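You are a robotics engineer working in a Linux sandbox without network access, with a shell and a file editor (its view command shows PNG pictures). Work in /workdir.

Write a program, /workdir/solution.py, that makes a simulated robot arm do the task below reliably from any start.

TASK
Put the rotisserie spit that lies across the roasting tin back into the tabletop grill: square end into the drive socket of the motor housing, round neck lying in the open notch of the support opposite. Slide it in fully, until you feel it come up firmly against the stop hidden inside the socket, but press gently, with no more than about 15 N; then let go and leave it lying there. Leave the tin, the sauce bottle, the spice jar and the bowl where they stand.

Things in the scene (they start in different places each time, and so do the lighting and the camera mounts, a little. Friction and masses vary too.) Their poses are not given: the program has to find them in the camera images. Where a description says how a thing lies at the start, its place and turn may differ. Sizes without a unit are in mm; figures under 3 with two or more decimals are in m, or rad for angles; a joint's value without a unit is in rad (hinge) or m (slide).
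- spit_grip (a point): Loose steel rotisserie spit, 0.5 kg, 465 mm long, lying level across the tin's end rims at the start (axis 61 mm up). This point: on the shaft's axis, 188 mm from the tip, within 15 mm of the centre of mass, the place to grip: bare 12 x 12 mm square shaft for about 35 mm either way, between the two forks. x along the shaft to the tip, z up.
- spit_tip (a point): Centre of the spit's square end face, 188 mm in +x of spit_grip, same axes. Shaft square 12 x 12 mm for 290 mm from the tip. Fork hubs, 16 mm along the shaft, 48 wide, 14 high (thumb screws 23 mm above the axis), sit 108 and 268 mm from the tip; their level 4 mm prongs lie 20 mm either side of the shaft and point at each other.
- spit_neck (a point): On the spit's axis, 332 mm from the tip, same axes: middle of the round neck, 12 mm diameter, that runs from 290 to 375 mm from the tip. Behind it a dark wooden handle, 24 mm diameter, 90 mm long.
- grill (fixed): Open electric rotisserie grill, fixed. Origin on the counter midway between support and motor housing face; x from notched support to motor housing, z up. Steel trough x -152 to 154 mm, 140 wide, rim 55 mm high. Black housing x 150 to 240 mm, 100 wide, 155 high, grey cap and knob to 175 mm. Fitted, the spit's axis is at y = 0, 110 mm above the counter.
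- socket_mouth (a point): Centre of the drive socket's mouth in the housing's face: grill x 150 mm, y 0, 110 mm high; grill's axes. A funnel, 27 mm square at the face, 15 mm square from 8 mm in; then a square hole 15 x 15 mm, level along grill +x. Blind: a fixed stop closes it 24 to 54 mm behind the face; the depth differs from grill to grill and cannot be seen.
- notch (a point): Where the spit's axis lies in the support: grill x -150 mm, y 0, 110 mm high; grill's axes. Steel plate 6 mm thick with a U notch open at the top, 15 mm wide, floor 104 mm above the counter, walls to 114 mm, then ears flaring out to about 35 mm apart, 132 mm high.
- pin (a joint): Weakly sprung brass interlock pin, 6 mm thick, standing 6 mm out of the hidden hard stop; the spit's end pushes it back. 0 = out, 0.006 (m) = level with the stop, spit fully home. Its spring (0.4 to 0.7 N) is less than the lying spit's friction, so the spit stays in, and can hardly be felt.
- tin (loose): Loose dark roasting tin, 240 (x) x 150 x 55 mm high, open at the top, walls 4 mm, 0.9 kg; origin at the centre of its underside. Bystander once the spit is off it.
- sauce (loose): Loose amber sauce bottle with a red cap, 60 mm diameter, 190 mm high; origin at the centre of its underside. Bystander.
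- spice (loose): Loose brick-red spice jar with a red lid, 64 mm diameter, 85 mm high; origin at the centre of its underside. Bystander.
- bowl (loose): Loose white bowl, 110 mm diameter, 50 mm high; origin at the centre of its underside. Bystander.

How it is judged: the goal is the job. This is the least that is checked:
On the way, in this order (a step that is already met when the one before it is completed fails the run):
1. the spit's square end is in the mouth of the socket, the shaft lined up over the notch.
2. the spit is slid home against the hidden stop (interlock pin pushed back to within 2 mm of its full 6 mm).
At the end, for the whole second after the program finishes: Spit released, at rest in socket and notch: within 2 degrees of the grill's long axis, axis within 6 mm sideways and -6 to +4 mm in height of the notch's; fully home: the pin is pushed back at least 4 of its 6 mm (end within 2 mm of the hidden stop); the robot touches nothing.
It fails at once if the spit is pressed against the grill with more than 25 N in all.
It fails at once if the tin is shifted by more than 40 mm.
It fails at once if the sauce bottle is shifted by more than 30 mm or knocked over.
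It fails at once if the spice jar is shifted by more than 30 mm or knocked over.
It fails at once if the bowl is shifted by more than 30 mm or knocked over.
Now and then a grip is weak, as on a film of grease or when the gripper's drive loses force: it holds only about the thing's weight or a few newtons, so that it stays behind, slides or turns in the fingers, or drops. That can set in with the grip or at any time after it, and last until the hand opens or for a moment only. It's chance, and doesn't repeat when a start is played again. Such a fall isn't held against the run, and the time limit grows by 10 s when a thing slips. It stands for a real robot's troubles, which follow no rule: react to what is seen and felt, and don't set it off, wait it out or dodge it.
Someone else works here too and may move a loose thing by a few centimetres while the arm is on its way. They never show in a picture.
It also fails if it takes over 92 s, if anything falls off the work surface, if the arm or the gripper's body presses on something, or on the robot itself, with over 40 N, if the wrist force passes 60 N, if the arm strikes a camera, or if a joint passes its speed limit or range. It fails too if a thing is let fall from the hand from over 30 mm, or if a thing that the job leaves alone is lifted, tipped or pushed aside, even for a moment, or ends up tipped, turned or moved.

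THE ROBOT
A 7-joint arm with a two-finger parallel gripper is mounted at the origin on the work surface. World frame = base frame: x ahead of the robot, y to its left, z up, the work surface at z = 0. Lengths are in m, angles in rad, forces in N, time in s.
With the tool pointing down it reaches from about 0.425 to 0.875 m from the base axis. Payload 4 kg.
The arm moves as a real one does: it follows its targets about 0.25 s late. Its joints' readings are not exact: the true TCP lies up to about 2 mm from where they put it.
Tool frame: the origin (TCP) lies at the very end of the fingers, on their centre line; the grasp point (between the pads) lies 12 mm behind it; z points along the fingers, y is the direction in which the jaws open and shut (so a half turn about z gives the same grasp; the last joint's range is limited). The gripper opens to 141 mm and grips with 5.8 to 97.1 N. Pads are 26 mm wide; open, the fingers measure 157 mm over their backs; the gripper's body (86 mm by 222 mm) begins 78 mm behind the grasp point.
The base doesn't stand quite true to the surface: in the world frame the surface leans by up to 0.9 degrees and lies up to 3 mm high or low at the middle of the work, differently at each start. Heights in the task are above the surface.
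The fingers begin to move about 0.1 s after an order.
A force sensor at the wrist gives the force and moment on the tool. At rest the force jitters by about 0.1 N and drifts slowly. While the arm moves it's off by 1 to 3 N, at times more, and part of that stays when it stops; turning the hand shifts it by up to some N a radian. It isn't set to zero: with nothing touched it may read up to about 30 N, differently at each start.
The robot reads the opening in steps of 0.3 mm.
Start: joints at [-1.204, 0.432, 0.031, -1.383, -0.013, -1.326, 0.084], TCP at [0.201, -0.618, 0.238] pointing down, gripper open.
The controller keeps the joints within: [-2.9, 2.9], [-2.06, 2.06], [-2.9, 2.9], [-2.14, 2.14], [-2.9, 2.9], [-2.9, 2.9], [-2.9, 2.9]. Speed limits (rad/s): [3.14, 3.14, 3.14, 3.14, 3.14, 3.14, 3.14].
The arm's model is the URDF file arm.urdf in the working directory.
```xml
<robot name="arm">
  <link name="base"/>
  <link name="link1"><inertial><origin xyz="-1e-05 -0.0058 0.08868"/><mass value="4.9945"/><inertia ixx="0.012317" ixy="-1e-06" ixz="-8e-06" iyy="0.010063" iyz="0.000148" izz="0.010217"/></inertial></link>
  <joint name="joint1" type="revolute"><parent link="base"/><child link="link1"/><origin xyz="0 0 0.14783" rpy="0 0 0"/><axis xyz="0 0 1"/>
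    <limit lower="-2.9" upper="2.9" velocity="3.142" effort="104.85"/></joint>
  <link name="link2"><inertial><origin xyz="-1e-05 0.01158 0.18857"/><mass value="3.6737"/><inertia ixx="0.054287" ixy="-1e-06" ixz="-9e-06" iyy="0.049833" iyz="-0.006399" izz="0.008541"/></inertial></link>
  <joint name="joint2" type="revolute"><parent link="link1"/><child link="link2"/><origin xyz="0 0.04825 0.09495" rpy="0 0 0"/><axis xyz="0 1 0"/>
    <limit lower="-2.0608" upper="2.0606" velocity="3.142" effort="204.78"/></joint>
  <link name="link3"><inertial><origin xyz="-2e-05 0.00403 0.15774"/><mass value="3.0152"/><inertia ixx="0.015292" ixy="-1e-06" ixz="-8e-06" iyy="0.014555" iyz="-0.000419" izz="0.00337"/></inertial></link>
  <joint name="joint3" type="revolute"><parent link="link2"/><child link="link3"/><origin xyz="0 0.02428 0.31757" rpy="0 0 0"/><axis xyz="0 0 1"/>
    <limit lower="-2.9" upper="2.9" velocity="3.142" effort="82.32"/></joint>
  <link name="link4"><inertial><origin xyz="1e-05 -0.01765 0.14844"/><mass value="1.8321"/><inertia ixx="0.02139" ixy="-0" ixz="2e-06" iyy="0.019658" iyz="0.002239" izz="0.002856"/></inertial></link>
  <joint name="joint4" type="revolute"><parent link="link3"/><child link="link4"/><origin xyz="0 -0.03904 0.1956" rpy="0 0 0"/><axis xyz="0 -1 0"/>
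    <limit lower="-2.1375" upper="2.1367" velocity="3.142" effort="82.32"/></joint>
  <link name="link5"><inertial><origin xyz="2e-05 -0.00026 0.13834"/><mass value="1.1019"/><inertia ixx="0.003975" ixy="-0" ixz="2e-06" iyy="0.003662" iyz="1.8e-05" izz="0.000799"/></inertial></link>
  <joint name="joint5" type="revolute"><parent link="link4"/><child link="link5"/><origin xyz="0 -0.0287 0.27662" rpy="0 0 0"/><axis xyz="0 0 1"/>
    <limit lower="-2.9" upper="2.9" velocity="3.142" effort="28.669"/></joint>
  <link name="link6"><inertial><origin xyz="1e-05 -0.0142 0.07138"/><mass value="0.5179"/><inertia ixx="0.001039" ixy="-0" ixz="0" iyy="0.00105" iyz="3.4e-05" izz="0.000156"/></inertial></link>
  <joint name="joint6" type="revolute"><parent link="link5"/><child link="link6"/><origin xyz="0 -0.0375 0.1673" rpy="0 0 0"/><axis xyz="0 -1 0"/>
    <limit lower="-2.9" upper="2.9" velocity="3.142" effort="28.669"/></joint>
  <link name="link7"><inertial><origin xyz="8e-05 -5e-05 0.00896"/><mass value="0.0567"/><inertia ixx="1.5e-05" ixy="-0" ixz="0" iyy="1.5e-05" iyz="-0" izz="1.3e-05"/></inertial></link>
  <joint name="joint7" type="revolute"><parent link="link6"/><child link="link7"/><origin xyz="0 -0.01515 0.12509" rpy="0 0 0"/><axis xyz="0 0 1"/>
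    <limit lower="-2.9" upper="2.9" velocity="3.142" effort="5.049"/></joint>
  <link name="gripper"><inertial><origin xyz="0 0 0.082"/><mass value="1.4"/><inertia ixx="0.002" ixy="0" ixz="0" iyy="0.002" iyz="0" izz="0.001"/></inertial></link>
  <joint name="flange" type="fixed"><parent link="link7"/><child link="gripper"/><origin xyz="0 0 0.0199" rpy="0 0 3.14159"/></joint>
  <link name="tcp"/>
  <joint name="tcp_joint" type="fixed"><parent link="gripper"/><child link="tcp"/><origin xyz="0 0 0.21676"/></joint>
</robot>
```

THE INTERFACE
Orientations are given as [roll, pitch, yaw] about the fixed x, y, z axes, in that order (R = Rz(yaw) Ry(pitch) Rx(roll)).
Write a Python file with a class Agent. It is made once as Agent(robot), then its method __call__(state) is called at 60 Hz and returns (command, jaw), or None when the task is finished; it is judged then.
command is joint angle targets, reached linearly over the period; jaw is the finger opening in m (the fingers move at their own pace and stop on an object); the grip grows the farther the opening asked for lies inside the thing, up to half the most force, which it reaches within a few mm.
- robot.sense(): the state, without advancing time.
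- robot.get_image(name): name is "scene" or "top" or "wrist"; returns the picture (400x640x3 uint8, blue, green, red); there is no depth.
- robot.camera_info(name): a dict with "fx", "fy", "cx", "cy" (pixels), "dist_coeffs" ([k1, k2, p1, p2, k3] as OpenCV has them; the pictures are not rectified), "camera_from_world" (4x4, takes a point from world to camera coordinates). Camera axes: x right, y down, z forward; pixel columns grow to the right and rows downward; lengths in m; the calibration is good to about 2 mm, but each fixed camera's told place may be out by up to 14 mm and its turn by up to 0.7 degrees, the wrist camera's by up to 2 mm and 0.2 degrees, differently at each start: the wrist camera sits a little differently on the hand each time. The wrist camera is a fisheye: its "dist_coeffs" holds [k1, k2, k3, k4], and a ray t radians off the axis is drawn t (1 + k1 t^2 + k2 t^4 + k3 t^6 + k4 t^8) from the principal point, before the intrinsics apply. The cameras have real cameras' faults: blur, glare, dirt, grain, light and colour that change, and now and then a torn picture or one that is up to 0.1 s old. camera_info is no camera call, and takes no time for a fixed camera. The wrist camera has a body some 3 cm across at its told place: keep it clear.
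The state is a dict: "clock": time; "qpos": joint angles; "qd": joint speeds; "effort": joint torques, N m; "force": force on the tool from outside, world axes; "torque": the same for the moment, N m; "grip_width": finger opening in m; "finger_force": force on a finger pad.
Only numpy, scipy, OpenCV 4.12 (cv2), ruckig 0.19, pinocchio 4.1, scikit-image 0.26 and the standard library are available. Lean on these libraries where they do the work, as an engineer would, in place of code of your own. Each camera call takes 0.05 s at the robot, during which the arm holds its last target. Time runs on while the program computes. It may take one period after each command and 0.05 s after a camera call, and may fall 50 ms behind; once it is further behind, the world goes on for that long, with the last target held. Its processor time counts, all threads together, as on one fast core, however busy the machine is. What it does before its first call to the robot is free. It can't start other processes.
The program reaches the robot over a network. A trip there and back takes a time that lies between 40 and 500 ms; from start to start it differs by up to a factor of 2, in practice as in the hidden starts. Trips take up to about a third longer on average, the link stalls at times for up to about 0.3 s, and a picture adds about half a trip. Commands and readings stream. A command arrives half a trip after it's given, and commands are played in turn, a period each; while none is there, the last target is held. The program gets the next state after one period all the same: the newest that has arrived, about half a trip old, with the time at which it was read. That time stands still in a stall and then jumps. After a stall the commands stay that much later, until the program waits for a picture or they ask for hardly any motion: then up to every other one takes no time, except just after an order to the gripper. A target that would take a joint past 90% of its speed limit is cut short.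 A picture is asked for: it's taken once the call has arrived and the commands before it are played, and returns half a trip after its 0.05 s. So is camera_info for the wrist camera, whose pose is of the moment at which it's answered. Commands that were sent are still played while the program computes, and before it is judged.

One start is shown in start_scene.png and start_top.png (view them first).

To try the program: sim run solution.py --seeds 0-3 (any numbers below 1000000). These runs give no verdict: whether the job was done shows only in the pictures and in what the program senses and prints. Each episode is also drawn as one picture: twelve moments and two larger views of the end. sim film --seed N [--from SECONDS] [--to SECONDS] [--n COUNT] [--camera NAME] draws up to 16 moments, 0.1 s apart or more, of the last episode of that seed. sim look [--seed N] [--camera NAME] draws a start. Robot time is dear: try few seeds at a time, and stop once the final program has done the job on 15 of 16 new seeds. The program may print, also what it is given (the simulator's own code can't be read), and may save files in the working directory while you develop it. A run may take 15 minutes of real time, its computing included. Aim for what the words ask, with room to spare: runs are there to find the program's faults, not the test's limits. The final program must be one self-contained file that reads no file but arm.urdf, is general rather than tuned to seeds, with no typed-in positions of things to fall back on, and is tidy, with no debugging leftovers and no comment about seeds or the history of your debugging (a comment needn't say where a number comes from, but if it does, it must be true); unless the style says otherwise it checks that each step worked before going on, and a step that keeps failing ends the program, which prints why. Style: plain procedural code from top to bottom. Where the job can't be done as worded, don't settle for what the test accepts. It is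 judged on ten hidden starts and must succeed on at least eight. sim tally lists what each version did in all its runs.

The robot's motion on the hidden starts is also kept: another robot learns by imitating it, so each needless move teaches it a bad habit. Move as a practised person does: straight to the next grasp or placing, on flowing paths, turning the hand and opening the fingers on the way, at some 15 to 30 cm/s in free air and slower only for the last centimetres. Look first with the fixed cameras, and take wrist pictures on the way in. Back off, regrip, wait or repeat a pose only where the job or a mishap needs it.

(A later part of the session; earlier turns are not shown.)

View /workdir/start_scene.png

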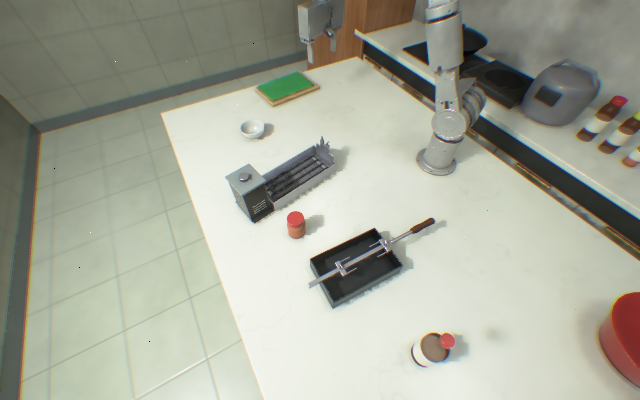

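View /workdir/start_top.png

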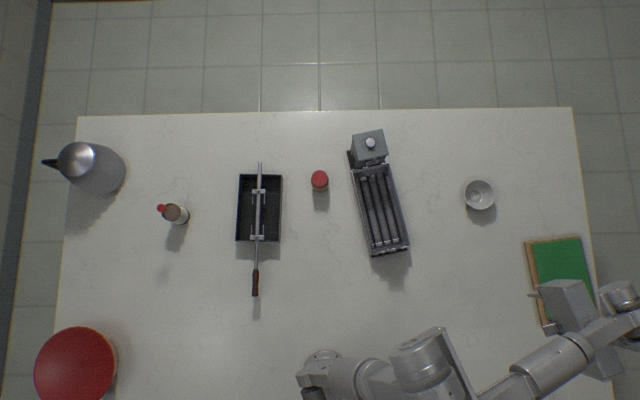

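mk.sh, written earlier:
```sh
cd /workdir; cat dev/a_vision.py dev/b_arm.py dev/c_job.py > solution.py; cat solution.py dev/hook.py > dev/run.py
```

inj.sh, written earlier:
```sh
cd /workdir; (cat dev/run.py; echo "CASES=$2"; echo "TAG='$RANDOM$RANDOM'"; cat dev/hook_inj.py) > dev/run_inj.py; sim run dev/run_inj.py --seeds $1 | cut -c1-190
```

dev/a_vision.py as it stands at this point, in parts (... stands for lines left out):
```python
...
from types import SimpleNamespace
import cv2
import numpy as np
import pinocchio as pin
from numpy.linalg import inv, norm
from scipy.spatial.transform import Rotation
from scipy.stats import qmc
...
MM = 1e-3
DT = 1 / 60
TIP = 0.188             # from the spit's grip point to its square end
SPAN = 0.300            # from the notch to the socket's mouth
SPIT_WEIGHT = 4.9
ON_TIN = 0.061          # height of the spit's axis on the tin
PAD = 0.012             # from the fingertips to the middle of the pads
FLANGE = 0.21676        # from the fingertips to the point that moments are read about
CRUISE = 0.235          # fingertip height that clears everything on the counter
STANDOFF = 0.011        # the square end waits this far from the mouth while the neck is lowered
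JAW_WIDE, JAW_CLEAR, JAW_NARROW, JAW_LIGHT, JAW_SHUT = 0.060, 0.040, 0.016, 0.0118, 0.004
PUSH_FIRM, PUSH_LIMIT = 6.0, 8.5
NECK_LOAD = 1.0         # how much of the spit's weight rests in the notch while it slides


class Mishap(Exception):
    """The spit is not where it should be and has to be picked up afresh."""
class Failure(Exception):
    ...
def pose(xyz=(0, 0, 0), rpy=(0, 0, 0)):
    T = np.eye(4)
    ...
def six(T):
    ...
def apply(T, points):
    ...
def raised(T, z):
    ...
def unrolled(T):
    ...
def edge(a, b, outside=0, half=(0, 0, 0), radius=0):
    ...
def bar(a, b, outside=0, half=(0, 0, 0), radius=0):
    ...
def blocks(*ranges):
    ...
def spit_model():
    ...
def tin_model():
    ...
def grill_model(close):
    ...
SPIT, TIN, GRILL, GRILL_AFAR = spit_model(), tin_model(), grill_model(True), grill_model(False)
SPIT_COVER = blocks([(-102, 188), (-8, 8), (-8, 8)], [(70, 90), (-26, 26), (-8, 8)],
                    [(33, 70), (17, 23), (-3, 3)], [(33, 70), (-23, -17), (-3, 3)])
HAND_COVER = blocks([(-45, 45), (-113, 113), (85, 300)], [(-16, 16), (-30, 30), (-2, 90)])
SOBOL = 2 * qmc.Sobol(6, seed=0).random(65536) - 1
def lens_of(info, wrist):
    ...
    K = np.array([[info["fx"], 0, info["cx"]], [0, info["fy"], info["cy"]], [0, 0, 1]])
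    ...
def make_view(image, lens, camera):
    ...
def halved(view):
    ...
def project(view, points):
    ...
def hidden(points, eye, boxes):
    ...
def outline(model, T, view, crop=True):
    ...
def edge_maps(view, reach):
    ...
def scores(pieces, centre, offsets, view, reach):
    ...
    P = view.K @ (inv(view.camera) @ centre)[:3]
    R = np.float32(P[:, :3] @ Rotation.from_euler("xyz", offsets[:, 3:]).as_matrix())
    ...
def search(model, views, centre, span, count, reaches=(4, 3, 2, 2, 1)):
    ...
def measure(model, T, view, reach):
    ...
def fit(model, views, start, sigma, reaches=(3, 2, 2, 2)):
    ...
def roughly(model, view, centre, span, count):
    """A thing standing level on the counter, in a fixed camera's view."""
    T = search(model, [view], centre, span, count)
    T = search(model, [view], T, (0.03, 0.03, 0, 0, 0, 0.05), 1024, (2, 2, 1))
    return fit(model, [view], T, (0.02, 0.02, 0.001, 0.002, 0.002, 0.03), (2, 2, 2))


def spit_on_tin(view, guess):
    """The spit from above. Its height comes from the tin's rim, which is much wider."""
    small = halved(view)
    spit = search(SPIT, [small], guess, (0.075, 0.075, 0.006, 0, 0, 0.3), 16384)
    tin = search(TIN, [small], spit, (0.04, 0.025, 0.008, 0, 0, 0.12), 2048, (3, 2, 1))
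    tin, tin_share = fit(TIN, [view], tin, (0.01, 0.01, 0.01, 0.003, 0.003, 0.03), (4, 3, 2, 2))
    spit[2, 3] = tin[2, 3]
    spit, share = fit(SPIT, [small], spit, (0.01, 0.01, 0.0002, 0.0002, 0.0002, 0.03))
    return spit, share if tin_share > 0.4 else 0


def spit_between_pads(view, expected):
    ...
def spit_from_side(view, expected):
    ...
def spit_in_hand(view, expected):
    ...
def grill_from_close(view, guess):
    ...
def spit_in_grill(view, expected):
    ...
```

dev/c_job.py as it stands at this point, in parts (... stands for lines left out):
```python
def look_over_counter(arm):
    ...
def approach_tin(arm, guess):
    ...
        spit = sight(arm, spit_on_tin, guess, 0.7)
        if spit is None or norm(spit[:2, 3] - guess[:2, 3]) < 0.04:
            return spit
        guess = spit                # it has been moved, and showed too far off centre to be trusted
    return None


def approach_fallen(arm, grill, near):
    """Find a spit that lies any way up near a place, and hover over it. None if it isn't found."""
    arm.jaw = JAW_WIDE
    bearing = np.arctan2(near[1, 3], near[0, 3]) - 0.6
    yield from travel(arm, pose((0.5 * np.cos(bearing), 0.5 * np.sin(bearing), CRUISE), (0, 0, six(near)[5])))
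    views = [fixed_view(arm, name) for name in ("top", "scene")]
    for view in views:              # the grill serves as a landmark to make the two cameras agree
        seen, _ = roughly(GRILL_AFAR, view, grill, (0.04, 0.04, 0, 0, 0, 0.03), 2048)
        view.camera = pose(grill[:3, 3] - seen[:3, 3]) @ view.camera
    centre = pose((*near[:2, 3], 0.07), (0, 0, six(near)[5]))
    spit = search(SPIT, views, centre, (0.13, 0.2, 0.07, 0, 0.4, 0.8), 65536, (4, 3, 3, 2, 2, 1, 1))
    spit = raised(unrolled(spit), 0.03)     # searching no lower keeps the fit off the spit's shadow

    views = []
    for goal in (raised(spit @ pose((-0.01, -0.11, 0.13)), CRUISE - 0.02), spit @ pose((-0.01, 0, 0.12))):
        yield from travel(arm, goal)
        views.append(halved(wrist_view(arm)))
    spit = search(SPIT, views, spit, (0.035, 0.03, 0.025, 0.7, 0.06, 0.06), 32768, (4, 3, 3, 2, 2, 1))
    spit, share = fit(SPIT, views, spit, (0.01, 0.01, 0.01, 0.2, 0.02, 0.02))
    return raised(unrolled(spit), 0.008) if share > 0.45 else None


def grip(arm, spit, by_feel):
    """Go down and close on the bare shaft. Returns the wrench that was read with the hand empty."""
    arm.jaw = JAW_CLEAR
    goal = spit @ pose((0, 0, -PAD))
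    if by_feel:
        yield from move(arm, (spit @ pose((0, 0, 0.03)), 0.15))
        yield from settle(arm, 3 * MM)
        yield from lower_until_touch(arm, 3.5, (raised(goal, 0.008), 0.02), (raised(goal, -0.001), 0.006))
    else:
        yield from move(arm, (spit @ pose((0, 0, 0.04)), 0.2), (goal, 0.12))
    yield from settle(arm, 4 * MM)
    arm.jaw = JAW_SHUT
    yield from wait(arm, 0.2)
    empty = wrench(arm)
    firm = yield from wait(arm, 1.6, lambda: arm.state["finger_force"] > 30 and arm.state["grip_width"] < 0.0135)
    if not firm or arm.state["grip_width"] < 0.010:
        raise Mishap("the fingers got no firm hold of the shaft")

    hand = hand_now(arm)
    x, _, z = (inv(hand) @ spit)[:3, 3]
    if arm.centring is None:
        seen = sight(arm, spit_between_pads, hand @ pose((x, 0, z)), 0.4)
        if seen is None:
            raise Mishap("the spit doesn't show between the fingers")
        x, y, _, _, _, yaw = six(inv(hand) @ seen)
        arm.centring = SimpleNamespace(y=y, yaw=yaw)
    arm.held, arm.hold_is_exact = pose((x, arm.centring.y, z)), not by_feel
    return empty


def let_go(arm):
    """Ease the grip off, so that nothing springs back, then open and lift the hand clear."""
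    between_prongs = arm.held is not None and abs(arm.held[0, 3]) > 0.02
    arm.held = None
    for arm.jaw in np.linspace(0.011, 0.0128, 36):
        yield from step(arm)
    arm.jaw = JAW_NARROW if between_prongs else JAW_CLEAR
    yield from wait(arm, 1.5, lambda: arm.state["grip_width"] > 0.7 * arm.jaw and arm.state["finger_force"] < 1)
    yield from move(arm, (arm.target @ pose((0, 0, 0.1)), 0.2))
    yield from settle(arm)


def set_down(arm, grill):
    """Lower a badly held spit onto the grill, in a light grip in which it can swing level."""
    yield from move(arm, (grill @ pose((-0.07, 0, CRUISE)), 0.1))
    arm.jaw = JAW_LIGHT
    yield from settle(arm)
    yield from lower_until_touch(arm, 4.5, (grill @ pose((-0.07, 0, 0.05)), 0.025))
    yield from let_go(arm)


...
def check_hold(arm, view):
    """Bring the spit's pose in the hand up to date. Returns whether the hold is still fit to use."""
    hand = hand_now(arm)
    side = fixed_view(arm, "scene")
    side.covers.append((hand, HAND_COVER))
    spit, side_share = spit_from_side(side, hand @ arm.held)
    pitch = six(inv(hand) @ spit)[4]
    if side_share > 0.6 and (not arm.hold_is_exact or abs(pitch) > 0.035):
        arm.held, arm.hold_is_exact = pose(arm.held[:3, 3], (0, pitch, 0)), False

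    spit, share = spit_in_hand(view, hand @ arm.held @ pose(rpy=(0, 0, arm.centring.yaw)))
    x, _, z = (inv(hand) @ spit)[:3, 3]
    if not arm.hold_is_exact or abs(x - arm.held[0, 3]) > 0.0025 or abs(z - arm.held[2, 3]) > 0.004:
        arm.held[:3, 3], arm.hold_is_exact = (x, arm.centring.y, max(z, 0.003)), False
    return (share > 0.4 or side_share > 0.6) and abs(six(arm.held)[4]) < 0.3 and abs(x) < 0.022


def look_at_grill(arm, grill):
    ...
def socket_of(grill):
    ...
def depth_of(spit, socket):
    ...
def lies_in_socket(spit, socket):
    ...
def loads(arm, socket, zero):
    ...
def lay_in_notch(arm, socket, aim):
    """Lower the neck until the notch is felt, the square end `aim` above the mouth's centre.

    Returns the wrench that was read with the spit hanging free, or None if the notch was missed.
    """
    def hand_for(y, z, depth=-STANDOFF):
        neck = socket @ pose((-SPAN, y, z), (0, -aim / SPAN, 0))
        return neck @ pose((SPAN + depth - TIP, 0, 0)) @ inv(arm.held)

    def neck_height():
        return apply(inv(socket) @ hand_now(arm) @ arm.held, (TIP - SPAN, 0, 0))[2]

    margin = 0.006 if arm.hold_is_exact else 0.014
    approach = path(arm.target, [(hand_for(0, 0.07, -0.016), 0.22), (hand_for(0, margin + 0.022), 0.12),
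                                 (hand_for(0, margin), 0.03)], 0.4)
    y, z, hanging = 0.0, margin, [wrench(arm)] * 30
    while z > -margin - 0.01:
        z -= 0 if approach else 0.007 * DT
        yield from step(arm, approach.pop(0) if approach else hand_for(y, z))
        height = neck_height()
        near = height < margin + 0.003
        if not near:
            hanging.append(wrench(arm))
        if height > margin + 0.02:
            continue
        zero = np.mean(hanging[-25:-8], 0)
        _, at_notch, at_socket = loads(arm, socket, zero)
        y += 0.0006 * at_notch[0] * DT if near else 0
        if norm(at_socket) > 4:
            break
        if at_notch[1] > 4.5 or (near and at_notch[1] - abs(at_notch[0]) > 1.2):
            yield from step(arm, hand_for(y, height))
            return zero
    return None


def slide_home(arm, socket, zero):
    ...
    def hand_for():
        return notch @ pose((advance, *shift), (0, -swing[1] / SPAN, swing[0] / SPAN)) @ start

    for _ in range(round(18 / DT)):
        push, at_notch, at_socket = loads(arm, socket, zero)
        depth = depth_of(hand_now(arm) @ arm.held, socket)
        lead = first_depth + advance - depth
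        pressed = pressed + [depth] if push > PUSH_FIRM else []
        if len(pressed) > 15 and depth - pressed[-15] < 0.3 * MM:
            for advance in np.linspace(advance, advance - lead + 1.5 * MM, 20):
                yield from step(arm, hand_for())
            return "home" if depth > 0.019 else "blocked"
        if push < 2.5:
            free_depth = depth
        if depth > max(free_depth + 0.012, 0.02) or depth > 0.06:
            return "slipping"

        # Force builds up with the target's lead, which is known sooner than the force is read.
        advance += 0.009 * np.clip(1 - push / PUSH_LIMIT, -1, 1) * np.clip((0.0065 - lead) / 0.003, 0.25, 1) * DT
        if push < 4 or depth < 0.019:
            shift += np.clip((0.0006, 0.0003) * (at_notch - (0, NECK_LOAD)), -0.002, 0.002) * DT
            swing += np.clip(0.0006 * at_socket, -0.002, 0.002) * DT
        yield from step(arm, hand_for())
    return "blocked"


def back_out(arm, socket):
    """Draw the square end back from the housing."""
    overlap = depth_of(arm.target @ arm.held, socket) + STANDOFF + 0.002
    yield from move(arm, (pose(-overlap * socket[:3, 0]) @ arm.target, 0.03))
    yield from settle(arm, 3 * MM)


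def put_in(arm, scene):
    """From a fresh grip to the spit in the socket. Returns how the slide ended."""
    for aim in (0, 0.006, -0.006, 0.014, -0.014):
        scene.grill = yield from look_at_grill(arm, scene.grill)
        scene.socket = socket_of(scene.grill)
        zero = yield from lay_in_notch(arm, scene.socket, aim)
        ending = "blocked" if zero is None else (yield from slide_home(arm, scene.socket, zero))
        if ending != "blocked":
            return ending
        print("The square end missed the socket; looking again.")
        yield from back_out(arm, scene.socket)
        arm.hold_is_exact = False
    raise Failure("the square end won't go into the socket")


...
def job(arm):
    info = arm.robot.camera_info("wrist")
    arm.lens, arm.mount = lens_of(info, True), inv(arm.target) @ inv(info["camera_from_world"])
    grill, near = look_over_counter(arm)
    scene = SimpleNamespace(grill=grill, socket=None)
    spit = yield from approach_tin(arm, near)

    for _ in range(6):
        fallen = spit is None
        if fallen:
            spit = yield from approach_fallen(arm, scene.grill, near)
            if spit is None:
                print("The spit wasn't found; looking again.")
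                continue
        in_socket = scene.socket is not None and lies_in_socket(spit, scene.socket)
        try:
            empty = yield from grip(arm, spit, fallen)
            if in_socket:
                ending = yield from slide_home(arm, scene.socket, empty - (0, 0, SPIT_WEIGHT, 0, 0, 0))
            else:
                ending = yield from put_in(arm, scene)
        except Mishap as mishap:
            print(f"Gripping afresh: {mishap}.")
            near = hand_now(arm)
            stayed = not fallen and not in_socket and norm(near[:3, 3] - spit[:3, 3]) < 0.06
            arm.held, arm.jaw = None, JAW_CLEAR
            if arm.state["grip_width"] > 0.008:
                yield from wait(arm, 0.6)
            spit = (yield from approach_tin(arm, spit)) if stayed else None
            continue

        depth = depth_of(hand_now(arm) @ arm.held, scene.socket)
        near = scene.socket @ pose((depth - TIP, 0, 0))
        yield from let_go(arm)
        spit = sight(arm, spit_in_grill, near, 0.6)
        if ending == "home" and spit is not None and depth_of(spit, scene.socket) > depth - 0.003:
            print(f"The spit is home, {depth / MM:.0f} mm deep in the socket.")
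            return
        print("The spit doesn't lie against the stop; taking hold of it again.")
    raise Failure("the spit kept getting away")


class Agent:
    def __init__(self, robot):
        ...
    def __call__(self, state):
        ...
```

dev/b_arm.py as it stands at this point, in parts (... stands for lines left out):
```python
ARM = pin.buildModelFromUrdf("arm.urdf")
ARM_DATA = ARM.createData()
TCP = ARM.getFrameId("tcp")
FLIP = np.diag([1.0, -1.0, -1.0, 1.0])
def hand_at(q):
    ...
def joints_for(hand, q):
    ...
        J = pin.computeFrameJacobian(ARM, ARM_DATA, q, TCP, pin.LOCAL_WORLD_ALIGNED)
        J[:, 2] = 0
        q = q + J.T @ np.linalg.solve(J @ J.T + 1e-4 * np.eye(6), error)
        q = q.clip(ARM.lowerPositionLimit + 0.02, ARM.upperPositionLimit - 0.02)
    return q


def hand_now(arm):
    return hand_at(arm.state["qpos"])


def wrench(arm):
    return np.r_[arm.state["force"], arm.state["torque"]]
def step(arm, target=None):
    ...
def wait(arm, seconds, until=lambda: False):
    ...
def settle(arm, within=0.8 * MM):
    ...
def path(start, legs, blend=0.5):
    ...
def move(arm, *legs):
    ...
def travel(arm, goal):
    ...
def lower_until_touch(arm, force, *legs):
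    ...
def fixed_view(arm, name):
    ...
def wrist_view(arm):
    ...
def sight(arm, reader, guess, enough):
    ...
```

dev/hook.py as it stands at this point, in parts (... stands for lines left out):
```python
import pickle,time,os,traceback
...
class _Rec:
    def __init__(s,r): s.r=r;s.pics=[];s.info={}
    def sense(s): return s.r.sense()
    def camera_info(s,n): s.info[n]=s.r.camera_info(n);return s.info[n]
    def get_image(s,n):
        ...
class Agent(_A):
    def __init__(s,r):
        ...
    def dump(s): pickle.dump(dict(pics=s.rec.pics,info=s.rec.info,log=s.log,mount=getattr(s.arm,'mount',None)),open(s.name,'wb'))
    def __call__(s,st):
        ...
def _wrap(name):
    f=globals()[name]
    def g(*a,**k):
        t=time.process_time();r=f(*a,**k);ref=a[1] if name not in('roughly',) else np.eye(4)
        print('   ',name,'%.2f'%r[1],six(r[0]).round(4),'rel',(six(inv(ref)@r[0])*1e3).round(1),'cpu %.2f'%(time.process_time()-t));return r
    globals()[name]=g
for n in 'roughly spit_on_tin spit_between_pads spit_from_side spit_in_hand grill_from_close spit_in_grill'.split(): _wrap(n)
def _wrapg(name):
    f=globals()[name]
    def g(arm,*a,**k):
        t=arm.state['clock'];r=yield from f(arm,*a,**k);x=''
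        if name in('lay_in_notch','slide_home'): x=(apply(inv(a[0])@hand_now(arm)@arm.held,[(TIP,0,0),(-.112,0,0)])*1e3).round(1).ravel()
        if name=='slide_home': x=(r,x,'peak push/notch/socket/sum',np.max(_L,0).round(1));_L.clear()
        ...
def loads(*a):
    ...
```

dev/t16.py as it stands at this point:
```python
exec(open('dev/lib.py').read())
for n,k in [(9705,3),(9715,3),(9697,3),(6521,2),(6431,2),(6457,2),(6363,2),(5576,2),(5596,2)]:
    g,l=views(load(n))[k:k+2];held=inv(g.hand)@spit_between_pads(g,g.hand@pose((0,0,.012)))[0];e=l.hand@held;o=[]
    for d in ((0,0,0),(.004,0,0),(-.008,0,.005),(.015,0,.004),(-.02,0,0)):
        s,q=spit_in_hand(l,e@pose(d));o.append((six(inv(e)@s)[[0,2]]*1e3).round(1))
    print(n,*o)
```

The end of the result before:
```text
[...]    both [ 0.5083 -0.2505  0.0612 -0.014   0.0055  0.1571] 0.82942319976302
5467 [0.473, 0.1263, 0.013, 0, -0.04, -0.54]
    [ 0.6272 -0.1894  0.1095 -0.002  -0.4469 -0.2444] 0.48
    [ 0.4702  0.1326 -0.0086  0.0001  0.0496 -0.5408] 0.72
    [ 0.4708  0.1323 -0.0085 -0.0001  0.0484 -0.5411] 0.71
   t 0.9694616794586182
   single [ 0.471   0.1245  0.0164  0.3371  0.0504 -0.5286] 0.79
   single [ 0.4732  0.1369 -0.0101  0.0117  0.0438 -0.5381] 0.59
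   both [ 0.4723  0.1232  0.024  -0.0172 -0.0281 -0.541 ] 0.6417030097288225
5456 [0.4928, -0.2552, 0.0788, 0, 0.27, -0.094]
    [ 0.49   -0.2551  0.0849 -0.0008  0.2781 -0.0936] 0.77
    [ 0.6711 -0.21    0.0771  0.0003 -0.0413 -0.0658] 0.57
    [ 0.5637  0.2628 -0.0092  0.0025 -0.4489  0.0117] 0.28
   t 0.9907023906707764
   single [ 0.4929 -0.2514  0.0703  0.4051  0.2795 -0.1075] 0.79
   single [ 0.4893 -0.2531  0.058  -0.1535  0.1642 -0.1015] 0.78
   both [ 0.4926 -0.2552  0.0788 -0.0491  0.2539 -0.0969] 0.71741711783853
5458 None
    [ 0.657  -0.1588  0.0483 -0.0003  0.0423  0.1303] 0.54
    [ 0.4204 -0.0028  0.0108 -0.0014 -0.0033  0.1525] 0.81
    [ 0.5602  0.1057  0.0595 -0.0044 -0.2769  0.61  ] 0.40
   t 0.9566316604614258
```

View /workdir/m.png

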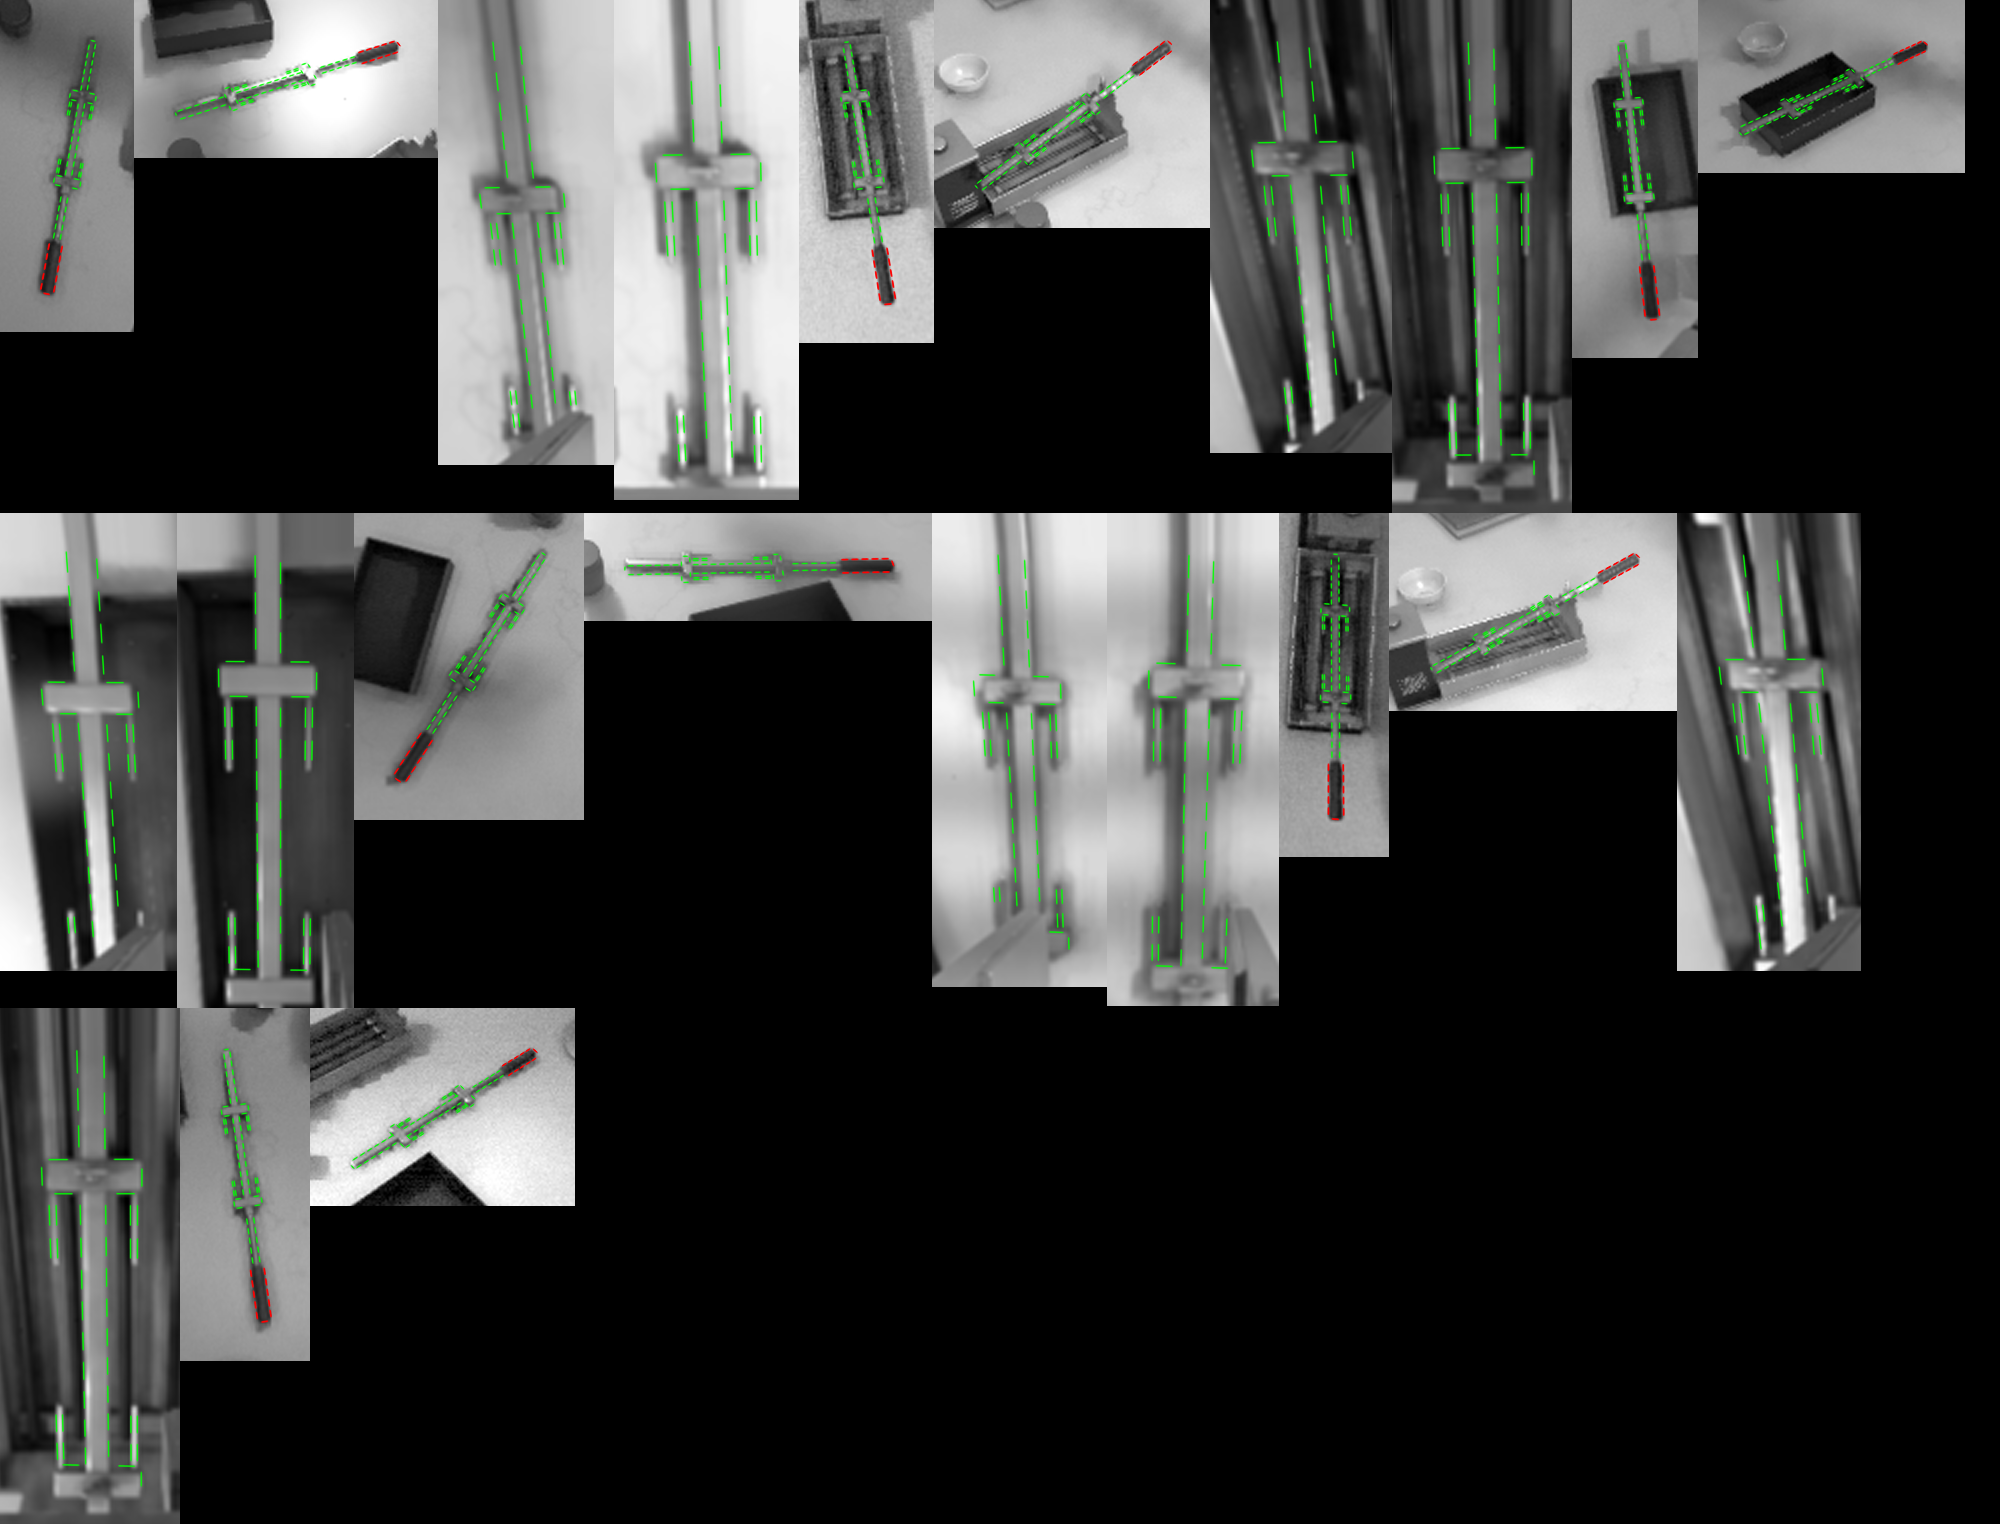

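```bash
cd /workdir; python - <<'E'
s=open('dev/a_vision.py').read()
s=s.replace('''def spit_on_tin(''','''def spit_anywhere(views):
    """A spit lying at any tilt, from the top and scene cameras. Each third of the counter offers one."""
    rivals = []
    for y in (-0.3, 0, 0.3):
        spit = search(SPIT, views[:1], pose((0.55, y, 0.05)), (0.25, 0.2, 0, 0, 0, 1.1), 32768)
        spit = search(SPIT, views, spit, (0.03, 0.03, 0.08, 0, 0.45, 0.12), 8192, (4, 3, 3, 2, 2, 1))
        rivals.append(fit(SPIT, views, spit, (0.01, 0.01, 0.01, 0.01, 0.03, 0.03), (2, 2, 2)))
    return max(rivals, key=lambda rival: rival[1])


def spit_on_tin(''')
open('dev/a_vision.py','w').write(s)

s=open('dev/c_job.py').read()
a=s.index('def approach_fallen');b=s.index('def grip(')
s=s[:a]+'''def approach_fallen(arm, grill):
    """Swing out of the fixed cameras' way, find the spit and hover over it. None if it isn't found."""
    arm.jaw = JAW_WIDE
    bearing = max(np.arctan2(arm.target[1, 3], arm.target[0, 3]) - 0.7, -1.3)
    yield from travel(arm, pose((0.52 * np.cos(bearing), 0.52 * np.sin(bearing), CRUISE), (0, 0, six(grill)[5])))
    views = [fixed_view(arm, name) for name in ("top", "scene")]
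    for view in views:              # the grill serves as a landmark to make the two cameras agree
        seen, _ = roughly(GRILL_AFAR, view, grill, (0.04, 0.04, 0, 0, 0, 0.03), 2048)
        view.camera = pose(grill[:3, 3] - seen[:3, 3]) @ view.camera
    spit, share = spit_anywhere(views)
    if share < 0.6:
        return None

    spit = raised(unrolled(spit), 0.03)     # searching no lower keeps the fit off the spit's shadow
    views = []
    for goal in (raised(spit @ pose((0, -0.15, 0.13)), CRUISE), spit @ pose((0, 0, 0.12))):
        yield from travel(arm, goal @ lean_for(goal))
        views.append(halved(wrist_view(arm)))
    spit = search(SPIT, views, spit, (0.035, 0.03, 0.025, 0.7, 0.06, 0.06), 32768, (4, 3, 3, 2, 2, 1))
    spit, share = fit(SPIT, views, spit, (0.01, 0.01, 0.01, 0.2, 0.02, 0.02))
    return raised(unrolled(spit), 0.008) if share > 0.45 else None


'''+s[b:]
s=s.replace('''    goal = spit @ pose((0, 0, -PAD))
    if by_feel:
        yield from move(arm, (spit @ pose((0, 0, 0.03)), 0.15))
        yield from settle(arm, 3 * MM)
''','''    level = spit @ lean_for(spit)
    if by_feel:                     # its height is less sure, so reach deeper, feeling for what lies below
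        goal = level @ pose((0, 0, -PAD - 0.006))
        yield from move(arm, (level @ pose((0, 0, 0.025)), 0.15))
        yield from settle(arm, 3 * MM)
''').replace("(spit @ pose((0, 0, 0.04)), 0.2), (goal, 0.12))","(level @ pose((0, 0, 0.04)), 0.2), (level @ pose((0, 0, -PAD)), 0.12))")
s=s.replace('''    x, _, z = (inv(hand) @ spit)[:3, 3]
    if arm.centring is None:
        seen = sight(arm, spit_between_pads, hand @ pose((x, 0, z)), 0.4)
''','''    x, _, z = (inv(hand) @ spit)[:3, 3]
    tilt = six(inv(level) @ spit)[3:]
    if arm.centring is None:
        seen = sight(arm, spit_between_pads, hand @ pose((x, 0, z), tilt), 0.4)
''').replace("pose((x, arm.centring.y, z)), not by_feel","pose((x, arm.centring.y, z), tilt), not by_feel")
s=s.replace('''def let_go(arm):
    """Ease the grip off, so that nothing springs back, then open and lift the hand clear."""
    between_prongs = arm.held is not None and abs(arm.held[0, 3]) > 0.02
''','''def let_go(arm, between_prongs):
    """Ease the grip off, so that nothing springs back, then open and lift the hand clear."""
''').replace('''0.025))
    yield from let_go(arm)''','''0.025))
    yield from let_go(arm, between_prongs=abs(arm.held[0, 3]) > 0.02)''').replace('''        yield from let_go(arm)
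        spit = sight''','''        yield from let_go(arm, between_prongs=depth > TOO_DEEP)
        spit = sight''').replace("or depth > 0.06:","or depth > TOO_DEEP:").replace("depth > 0.019","depth > TOO_SHALLOW").replace("depth < 0.019","depth < TOO_SHALLOW").replace("max(free_depth + 0.012, 0.02)","max(free_depth + 0.012, TOO_SHALLOW)")
s=s.replace("if side_share > 0.6 and (not arm.hold_is_exact or abs(pitch) > 0.035):","if side_share > 0.6 and (not arm.hold_is_exact or abs(pitch - six(arm.held)[4]) > 0.035):")
s=s.replace("        arm.held[:3, 3], arm.hold_is_exact = (x, arm.centring.y, max(z, 0.003)), False\n","        arm.held[:3, 3] = x, arm.centring.y, max(z, 0.003)\n").replace("[4]) < 0.3 and","[4]) < 0.33 and")
s=s.replace("margin = 0.006 if","margin = 0.005 if").replace("while z > -margin - 0.01:","while z > -0.025:")
s=s.replace('''        if len(pressed) > 15 and depth - pressed[-15] < 0.3 * MM:
''','''        patience = 15 if depth > TOO_SHALLOW else 150       # the funnel needs time to steer the end in
        if len(pressed) > patience and depth - pressed[-patience] < 0.3 * MM:
''').replace("(0.0065 - lead)","(0.0072 - lead)")
a=s.index('def back_out');b=s.index('def put_in')
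s=s[:a]+'''def back_out(arm, socket):
    """Draw the square end back if it would catch on the housing when lifted."""
    depth, y, z = apply(inv(socket) @ arm.target @ arm.held, (TIP, 0, 0))
    if -0.013 < depth < TOO_DEEP and abs(y) < 0.07 and z < 0.05:
        yield from move(arm, (pose(-(depth + 0.014) * socket[:3, 0]) @ arm.target, 0.03))
        yield from settle(arm, 3 * MM)


'''+s[b:]
s=s.replace("        yield from back_out(arm, scene.socket)\n","").replace("        scene.grill = yield from look_at_grill","        yield from back_out(arm, socket_of(scene.grill))\n        scene.grill = yield from look_at_grill")
s=s.replace('''    grill, near = look_over_counter(arm)
''','''    grill, spit = look_over_counter(arm)
''').replace("approach_tin(arm, near)","approach_tin(arm, spit)").replace("approach_fallen(arm, scene.grill, near)","approach_fallen(arm, scene.grill)")
s=s.replace('''            near = hand_now(arm)
''','').replace("norm(near[:3, 3] - spit[:3, 3])","norm(hand_now(arm)[:3, 3] - spit[:3, 3])").replace('''        near = scene.socket @ pose((depth - TIP, 0, 0))
''','').replace("spit_in_grill, near, 0.6","spit_in_grill, scene.socket @ pose((depth - TIP, 0, 0)), 0.6")
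open('dev/c_job.py','w').write(s)

s=open('dev/b_arm.py').read()
s=s.replace('''def hand_now(''','''def lean_for(place):
    """The tilt that the hand needs to reach a place too close to the base for it to point straight down."""
    return pose(rpy=(0, np.clip(3.5 * (0.43 - norm(place[:2, 3])), 0, 0.28), 0))


def hand_now(''')
open('dev/b_arm.py','w').write(s)
s=open('dev/a_vision.py').read()
s=s.replace("JAW_WIDE, JAW_CLEAR","TOO_SHALLOW, TOO_DEEP = 0.019, 0.060        # the stop lies between these depths\nJAW_WIDE, JAW_CLEAR",1)
open('dev/a_vision.py','w').write(s)
s=open('dev/hook.py').read()
s=s.replace("if name not in('roughly',)","if name not in('roughly','spit_anywhere')").replace("'roughly spit","'roughly spit_anywhere spit")
open('dev/hook.py','w').write(s)
E
sh dev/mk.sh; python -c "
exec(open('dev/lib.py').read())
for z in (0,.05,.12,.235):
  for r in (.35,.38,.41,.43):
    T=pose((r,0,z));T=T@lean_for(T);q=np.array([0,.3,.03,-1.9,0,-.9,0])
    for _ in range(8):q=joints_for(T,q)
    print(z,r,q[3].round(2),(six(inv(T)@hand_at(q))*1e3).round(1))
"
cat >> dev/hook_inj.py <<'E'

_sh=slide_home;_ch=check_hold;_lc=look_over_counter;_n=[0,0];_case=[None]
_i=Agent.__init__
def _init(s,r):_i(s,r);_case[0]=s.case[0]
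Agent.__init__=_init
def slide_home(arm,socket,zero):
    g=_sh(arm,socket,zero);_n[0]+=1
    if _case[0]=='early' and _n[0]==1:
        for c in g:
            yield c
            if depth_of(hand_now(arm)@arm.held,socket)>.02: return 'slipping'
    return (yield from g)
def check_hold(arm,v):
    _n[1]+=1;return _ch(arm,v) and not(_case[0]=='setdown' and _n[1]<=3)
def look_over_counter(arm):
    g,s=_lc(arm);return g,(s@pose((-.05,.035,0),(0,0,.15)) if _case[0]=='early' else s)
E
bash dev/inj.sh 14,15,16 "[('lay_in_notch',0.05,0.4,.016),('early',0,0,0),('setdown',0,0,0)]" | grep -v roughly
```

```text
0 0.35 -2.12 [ 21.    2.5  12.1   3.6 -33.2   0.6]
0 0.38 -2.12 [ 30.5   3.5  16.    5.1 -46.1   0.3]
0 0.41 -2.12 [ 43.4   4.9  20.7   7.2 -63.2  -0.4]
0 0.43 -2.12 [ 53.9   6.   24.    8.9 -76.7  -1.1]
0.05 0.35 -2.12 [ 0. -0. -0.  0.  0.  0.]
0.05 0.38 -2.12 [ 6.3  0.7  3.6  1.1 -9.9  0.1]
0.05 0.41 -2.12 [ 16.5   1.9   8.5   2.8 -25.   -0. ]
0.05 0.43 -2.12 [ 25.4   2.8  12.3   4.3 -37.5  -0.4]
0.12 0.35 -2.05 [ 0. -0.  0. -0. -0.  0.]
0.12 0.38 -2.06 [ 0.  0.  0.  0. -0.  0.]
0.12 0.41 -2.07 [ 0. -0. -0.  0.  0.  0.]
0.12 0.43 -2.08 [ 0. -0.  0.  0.  0.  0.]
0.235 0.35 -1.89 [-0.  0.  0. -0. -0.  0.]
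0.235 0.38 -1.9 [ 0. -0.  0.  0.  0.  0.]
0.235 0.41 -1.91 [ 0. -0.  0.  0.  0.  0.]
0.235 0.43 -1.92 [ 0.  0. -0.  0.  0.  0.]
seed 14: ran (39.38 s, 0.79 s of it while the program computed)
  peaks (forces smoothed over 0.04 s; joint_speed as a share of its limit): {'wrist_N': 9.2, 'joint_speed': 0.25}
  printed:
    /workdir/data/run_217647722.pkl
    CASE ('early', 0, 0, 0)
        spit_on_tin 0.95 [ 0.5709  0.1864  0.057  -0.     -0.      0.1923] rel [  37.5  -53.9   -4.1   -0.     0.  -162.5] cpu 0.14
        spit_on_tin 0.98 [ 0.5716  0.1874  0.0589 -0.     -0.      0.1936] rel [ 0.9  0.8  1.9 -0.  -0.   1.2] cpu 0.15
      approach_tin 0.0-8.9 
        spit_between_pads 0.90 [ 0.5707  0.1884  0.0589 -0.0004  0.0001  0.1877] rel [-0.7  1.3 -0.   0.  -0.  -4.6] cpu 0.03
      grip 8.9-11.5 
        spit_from_side 0.88 [ 0.4934 -0.1999  0.2436 -0.0001 -0.3354  0.1465] rel [ -5.3  -0.  -11.3  -0.   -5.1  -0. ] cpu 0.11
        spit_in_hand 0.65 [ 0.4956 -0.1996  0.2563  0.0015 -0.3303  0.1416] rel [ 1.   0.  -0.1 -0.  -0.   0. ] cpu 0.04
        grill_from_close 0.88 [ 0.5273 -0.2268 -0.0003  0.0003 -0.0037  0.1416] rel [ -8.3 -10.6  -0.3   0.3  -3.6  -5.6] cpu 0.25
      look_at_grill 11.5-15.8 (array([-0.0007,  0.0013,  0.0119,  0.    , -0.    ,  0.    ]), True)
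      lay_in_notch 15.8-19.7 [ -10.9   -0.    -0.7 -310.9    0.1   -0.7]
      let_go 24.7-27.8 
        spit_in_grill 0.86 [ 0.5149 -0.2279  0.1096  0.0001 -0.      0.1402] rel [ 5.8  0.7 -0.1  0.1 -0.  -1.4] cpu 0.04
    The spit doesn't lie against the stop; taking hold of it again.
      grip 28.2-30.3 
      slide_home 30.3-34.6 ('home', array([  47. ,   -2.9,    0.7, -253. ,   -0.8,    0.9]), 'peak push/notch/socket/sum', array([ 7.6,  7.3,  5.6, 13. ]))
      let_go 34.6-37.5 
        spit_in_grill 0.84 [ 0.5357 -0.2257  0.1096  0.0001  0.      0.1347] rel [-0.2 -0.  -0.1  0.1  0.  -6.8] cpu 0.04
    The spit is home, 47 mm deep in the socket.
seed 15: ran (61.19 s, 2.41 s of it while the program computed)
  peaks (forces smoothed over 0.04 s; joint_speed as a share of its limit): {'wrist_N': 12.08, 'joint_speed': 0.32}
  printed:
    /workdir/data/run_217647852.pkl
    CASE ('setdown', 0, 0, 0)
        spit_on_tin 0.98 [ 0.5422 -0.1796  0.0492 -0.     -0.      0.1348] rel [ -2.1   1.4 -11.7  -0.   -0.   -3.1] cpu 0.14
      approach_tin 0.0-4.4 
        spit_between_pads 0.79 [ 0.5418 -0.1763  0.0492 -0.0006 -0.0004  0.1354] rel [ 0.   4.   0.   0.  -0.   1.7] cpu 0.03
      grip 4.4-7.1 
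        spit_from_side 0.86 [ 0.5114  0.2595  0.2611 -0.0004 -0.3358 -0.1826] rel [-4.4 -0.   6.8  0.  -6.5 -0. ] cpu 0.12
        spit_in_hand 0.62 [ 0.5186  0.2581  0.2564 -0.001  -0.3293 -0.1808] rel [ 1.  -0.1  0.  -0.  -0.   0. ] cpu 0.04
        grill_from_close 0.84 [ 0.542   0.2281  0.0004  0.0048 -0.0009 -0.1877] rel [-6.6 -1.6  0.3  4.6 -0.9 -5.3] cpu 0.28
        spit_from_side 0.86 [ 0.5122  0.2595  0.2601  0.     -0.3486 -0.1826] rel [ -4.3  -0.    5.6   0.  -18.8   0. ] cpu 0.10
        spit_in_hand 0.62 [ 0.5189  0.2582  0.2565 -0.0006 -0.3299 -0.1808] rel [ 1.  -0.1 -0.  -0.  -0.   0. ] cpu 0.04
        grill_from_close 0.86 [ 0.5421  0.2282  0.0003  0.0045 -0.0017 -0.1871] rel [-6.5 -1.4  0.2  4.3 -1.7 -4.8] cpu 0.25
        spit_from_side 0.83 [ 0.5122  0.2596  0.261   0.0004 -0.3416 -0.1826] rel [ -4.1  -0.    6.5   0.  -11.6  -0. ] cpu 0.11
        spit_in_hand 0.65 [ 0.5191  0.2583  0.2562 -0.0002 -0.3301 -0.1808] rel [ 1.   0.  -0.3 -0.  -0.1  0. ] cpu 0.04
        grill_from_close 0.86 [ 0.5416  0.2281  0.0006  0.0041 -0.0008 -0.1875] rel [-7.  -1.7  0.6  3.9 -0.7 -5.2] cpu 0.23
      let_go 22.3-25.0 
      set_down 12.7-25.0 
    Gripping afresh: the spit turned or slid too far in the fingers.
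        spit_anywhere 0.77 [ 0.5046  0.2402  0.0829 -0.0008  0.2938 -0.1369] rel [ 504.6  240.2   82.9   -0.8  293.8 -136.9] cpu 0.96
      approach_fallen 25.6-34.5 [ 0.4985  0.2416  0.0792  0.      0.2861 -0.1465]
      grip 34.5-40.0 
        spit_from_side 0.86 [ 0.5135  0.2591  0.2597  0.     -0.2991 -0.1832] rel [-2.1 -0.  -1.2  0.  30.5 -0. ] cpu 0.12
        spit_in_hand 0.61 [ 0.5177  0.2581  0.2584 -0.0005 -0.2991 -0.1816] rel [ 1.7 -0.2 -3.8 -0.   0.  -0.1] cpu 0.04
        grill_from_close 0.85 [ 0.542   0.2281  0.0006  0.0047 -0.0022 -0.1866] rel [-6.6 -1.6  0.6  4.6 -2.2 -4.3] cpu 0.27
      look_at_grill 40.0-42.9 (array([0.0005, 0.004 , 0.0139, 0.    , 0.0305, 0.    ]), False)
      lay_in_notch 42.9-48.3 [ -10.9   -0.1   -3.5 -310.9   -0.1   -3.5]
      slide_home 48.3-56.7 ('home', array([  51. ,   -0.1,   -5.4, -249. ,   -0.6,   -3.6]), 'peak push/notch/socket/sum', array([ 9.3,  6.8,  1.8, 14.4]))
      let_go 56.7-59.4 
        spit_in_grill 0.87 [ 0.5533  0.2246  0.1105  0.      0.     -0.1884] rel [-1.1 -0.8 -0.1  0.   0.  -1.8] cpu 0.03
    The spit is home, 51 mm deep in the socket.
seed 16: ran (85.66 s, 2.88 s of it while the program computed)
  peaks (forces smoothed over 0.04 s; joint_speed as a share of its limit): {'wrist_N': 8.36, 'joint_speed': 0.3}
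  printed:
    /workdir/data/run_217647675.pkl
    CASE ('lay_in_notch', 0.05, 0.4, 0.016)
        spit_on_tin 0.98 [ 0.5102  0.2924  0.0602 -0.     -0.      0.3864] rel [ 8.7 10.6 -0.8 -0.  -0.   1.1] cpu 0.14
      approach_tin 0.0-5.5 
        spit_between_pads 0.95 [ 0.5097  0.2935  0.0602 -0.0006  0.0002  0.3865] rel [-0.1  1.7  0.   0.  -0.   2.7] cpu 0.03
      grip 5.5-7.8 
        spit_from_side 0.83 [ 0.5203 -0.2768  0.2342 -0.0001 -0.3211 -0.0689] rel [ -8.1   0.  -20.4  -0.    9.1  -0. ] cpu 0.14
        spit_in_hand 0.88 [ 0.5216 -0.277   0.2545 -0.001  -0.3302 -0.0661] rel [-0.4 -0.1 -1.6  0.   0.  -0.1] cpu 0.04
        grill_from_close 0.79 [ 0.5564 -0.2822  0.0051 -0.0003 -0.0027 -0.0589] rel [-1.6 16.3  5.  -0.2 -2.6  5.5] cpu 0.27
      look_at_grill 7.8-12.8 (array([-0.    ,  0.0017,  0.0118,  0.    ,  0.    ,  0.    ]), True)
    INJECT 13.275
    Gripping afresh: the spit slipped out of the fingers.
        spit_anywhere 0.72 [ 0.5178 -0.2869  0.0601  0.0004  0.4055 -0.0982] rel [ 517.8 -286.9   60.1    0.4  405.5  -98.2] cpu 0.98
      approach_fallen 14.0-24.8 [ 0.509  -0.2768  0.0527  0.      0.3269 -0.0566]
      grip 24.8-30.1 
        spit_from_side 0.74 [ 0.5162 -0.2582  0.2749 -0.0002 -0.3293 -0.0591] rel [ 0.1  0.   8.5  0.   2.5 -0. ] cpu 0.12
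        spit_in_hand 0.50 [ 0.5258 -0.2587  0.2675 -0.0012 -0.3293 -0.0562] rel [ 6.8  0.  -1.7 -0.  -0.  -0. ] cpu 0.04
        grill_from_close 0.79 [ 0.5573 -0.2823  0.0034  0.0003 -0.0033 -0.0604] rel [ 1.   0.1 -1.7  0.7 -0.6 -1.5] cpu 0.27
      look_at_grill 30.1-33.0 (array([0.0067, 0.0017, 0.0163, 0.    , 0.0025, 0.    ]), False)
      lay_in_notch 33.0-40.9 [ -11.     0.   -21.4 -311.     0.   -21.4]
    The square end missed the socket; looking again.
        spit_from_side 0.69 [ 0.5172 -0.2583  0.2739  0.0004 -0.3316 -0.0607] rel [-6.5  0.  10.8  0.  -1.3 -0. ] cpu 0.11
        spit_in_hand 0.44 [ 0.5257 -0.2588  0.2679 -0.0005 -0.3316 -0.0578] rel [-0.3 -0.   2.4 -0.  -0.  -0. ] cpu 0.03
        grill_from_close 0.80 [ 0.5573 -0.2822  0.0038 -0.     -0.003  -0.0609] rel [-0.   0.1  0.4 -0.4  0.3 -0.5] cpu 0.23
      look_at_grill 41.6-43.8 (array([0.0065, 0.0017, 0.0187, 0.    , 0.0012, 0.    ]), False)
      lay_in_notch 43.8-51.7 [ -10.9    0.2  -15.4 -310.9    0.2  -21.4]
    The square end missed the socket; looking again.
        spit_from_side 0.68 [ 0.5168 -0.2581  0.274   0.0001 -0.3311 -0.0611] rel [-6.7  0.   8.3  0.   0.1 -0. ] cpu 0.13
        spit_in_hand 0.43 [ 0.5252 -0.2587  0.2692 -0.0009 -0.3311 -0.0582] rel [-0.3 -0.1  1.  -0.   0.  -0. ] cpu 0.04
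        grill_from_close 0.79 [ 0.557  -0.2821  0.0041  0.0001 -0.002  -0.061 ] rel [-0.4  0.   0.3  0.1  1.  -0.1] cpu 0.25
      look_at_grill 52.3-54.5 (array([0.0061, 0.0017, 0.0197, 0.    , 0.0013, 0.    ]), False)
      lay_in_notch 54.5-62.5 [ -11.     0.2  -28.2 -310.9    0.1  -22.2]
    The square end missed the socket; looking again.
        spit_from_side 0.68 [ 0.5164 -0.2579  0.2742  0.0002 -0.3303 -0.061 ] rel [-6.7  0.   7.3  0.  -0.4 -0. ] cpu 0.13
        spit_in_hand 0.43 [ 0.5254 -0.2585  0.2693 -0.0007 -0.3303 -0.0581] rel [ 0.3 -0.1 -0.3 -0.   0.  -0. ] cpu 0.04
        grill_from_close 0.80 [ 0.5573 -0.2822  0.0038  0.0002 -0.0033 -0.0614] rel [ 0.3  0.  -0.3  0.1 -1.3 -0.4] cpu 0.25
      look_at_grill 63.1-65.3 (array([0.0064, 0.0017, 0.0195, 0.    , 0.001 , 0.    ]), False)
      lay_in_notch 65.3-73.2 [ -11.4   -0.5   -8.6 -311.1   -0.4  -22.6]
    The square end missed the socket; looking again.
        spit_from_side 0.69 [ 0.5163 -0.2583  0.274   0.0003 -0.3317 -0.0622] rel [-6.9  0.   7.6  0.   0.4 -0. ] cpu 0.12
        spit_in_hand 0.43 [ 0.5249 -0.2589  0.2692 -0.0007 -0.3317 -0.0593] rel [-0.3 -0.   0.3 -0.   0.  -0. ] cpu 0.04
        grill_from_close 0.79 [ 0.5569 -0.2821  0.0041  0.0003 -0.0021 -0.061 ] rel [-0.4  0.   0.3  0.1  1.2  0.4] cpu 0.24
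      look_at_grill 73.9-76.1 (array([0.0061, 0.0017, 0.0198, 0.    , 0.0013, 0.    ]), False)
      lay_in_notch 76.1-84.1 [ -11.3   -0.2  -35.1 -311.    -0.1  -21.1]
    The square end missed the socket; looking again.
    Giving up: the square end won't go into the socket.
seed 14 drawn, picture: /workdir/pics/film_22_14.png
seed 15 drawn, picture: /workdir/pics/film_22_15.png
seed 16 drawn, picture: /workdir/pics/film_22_16.png
3 run
```

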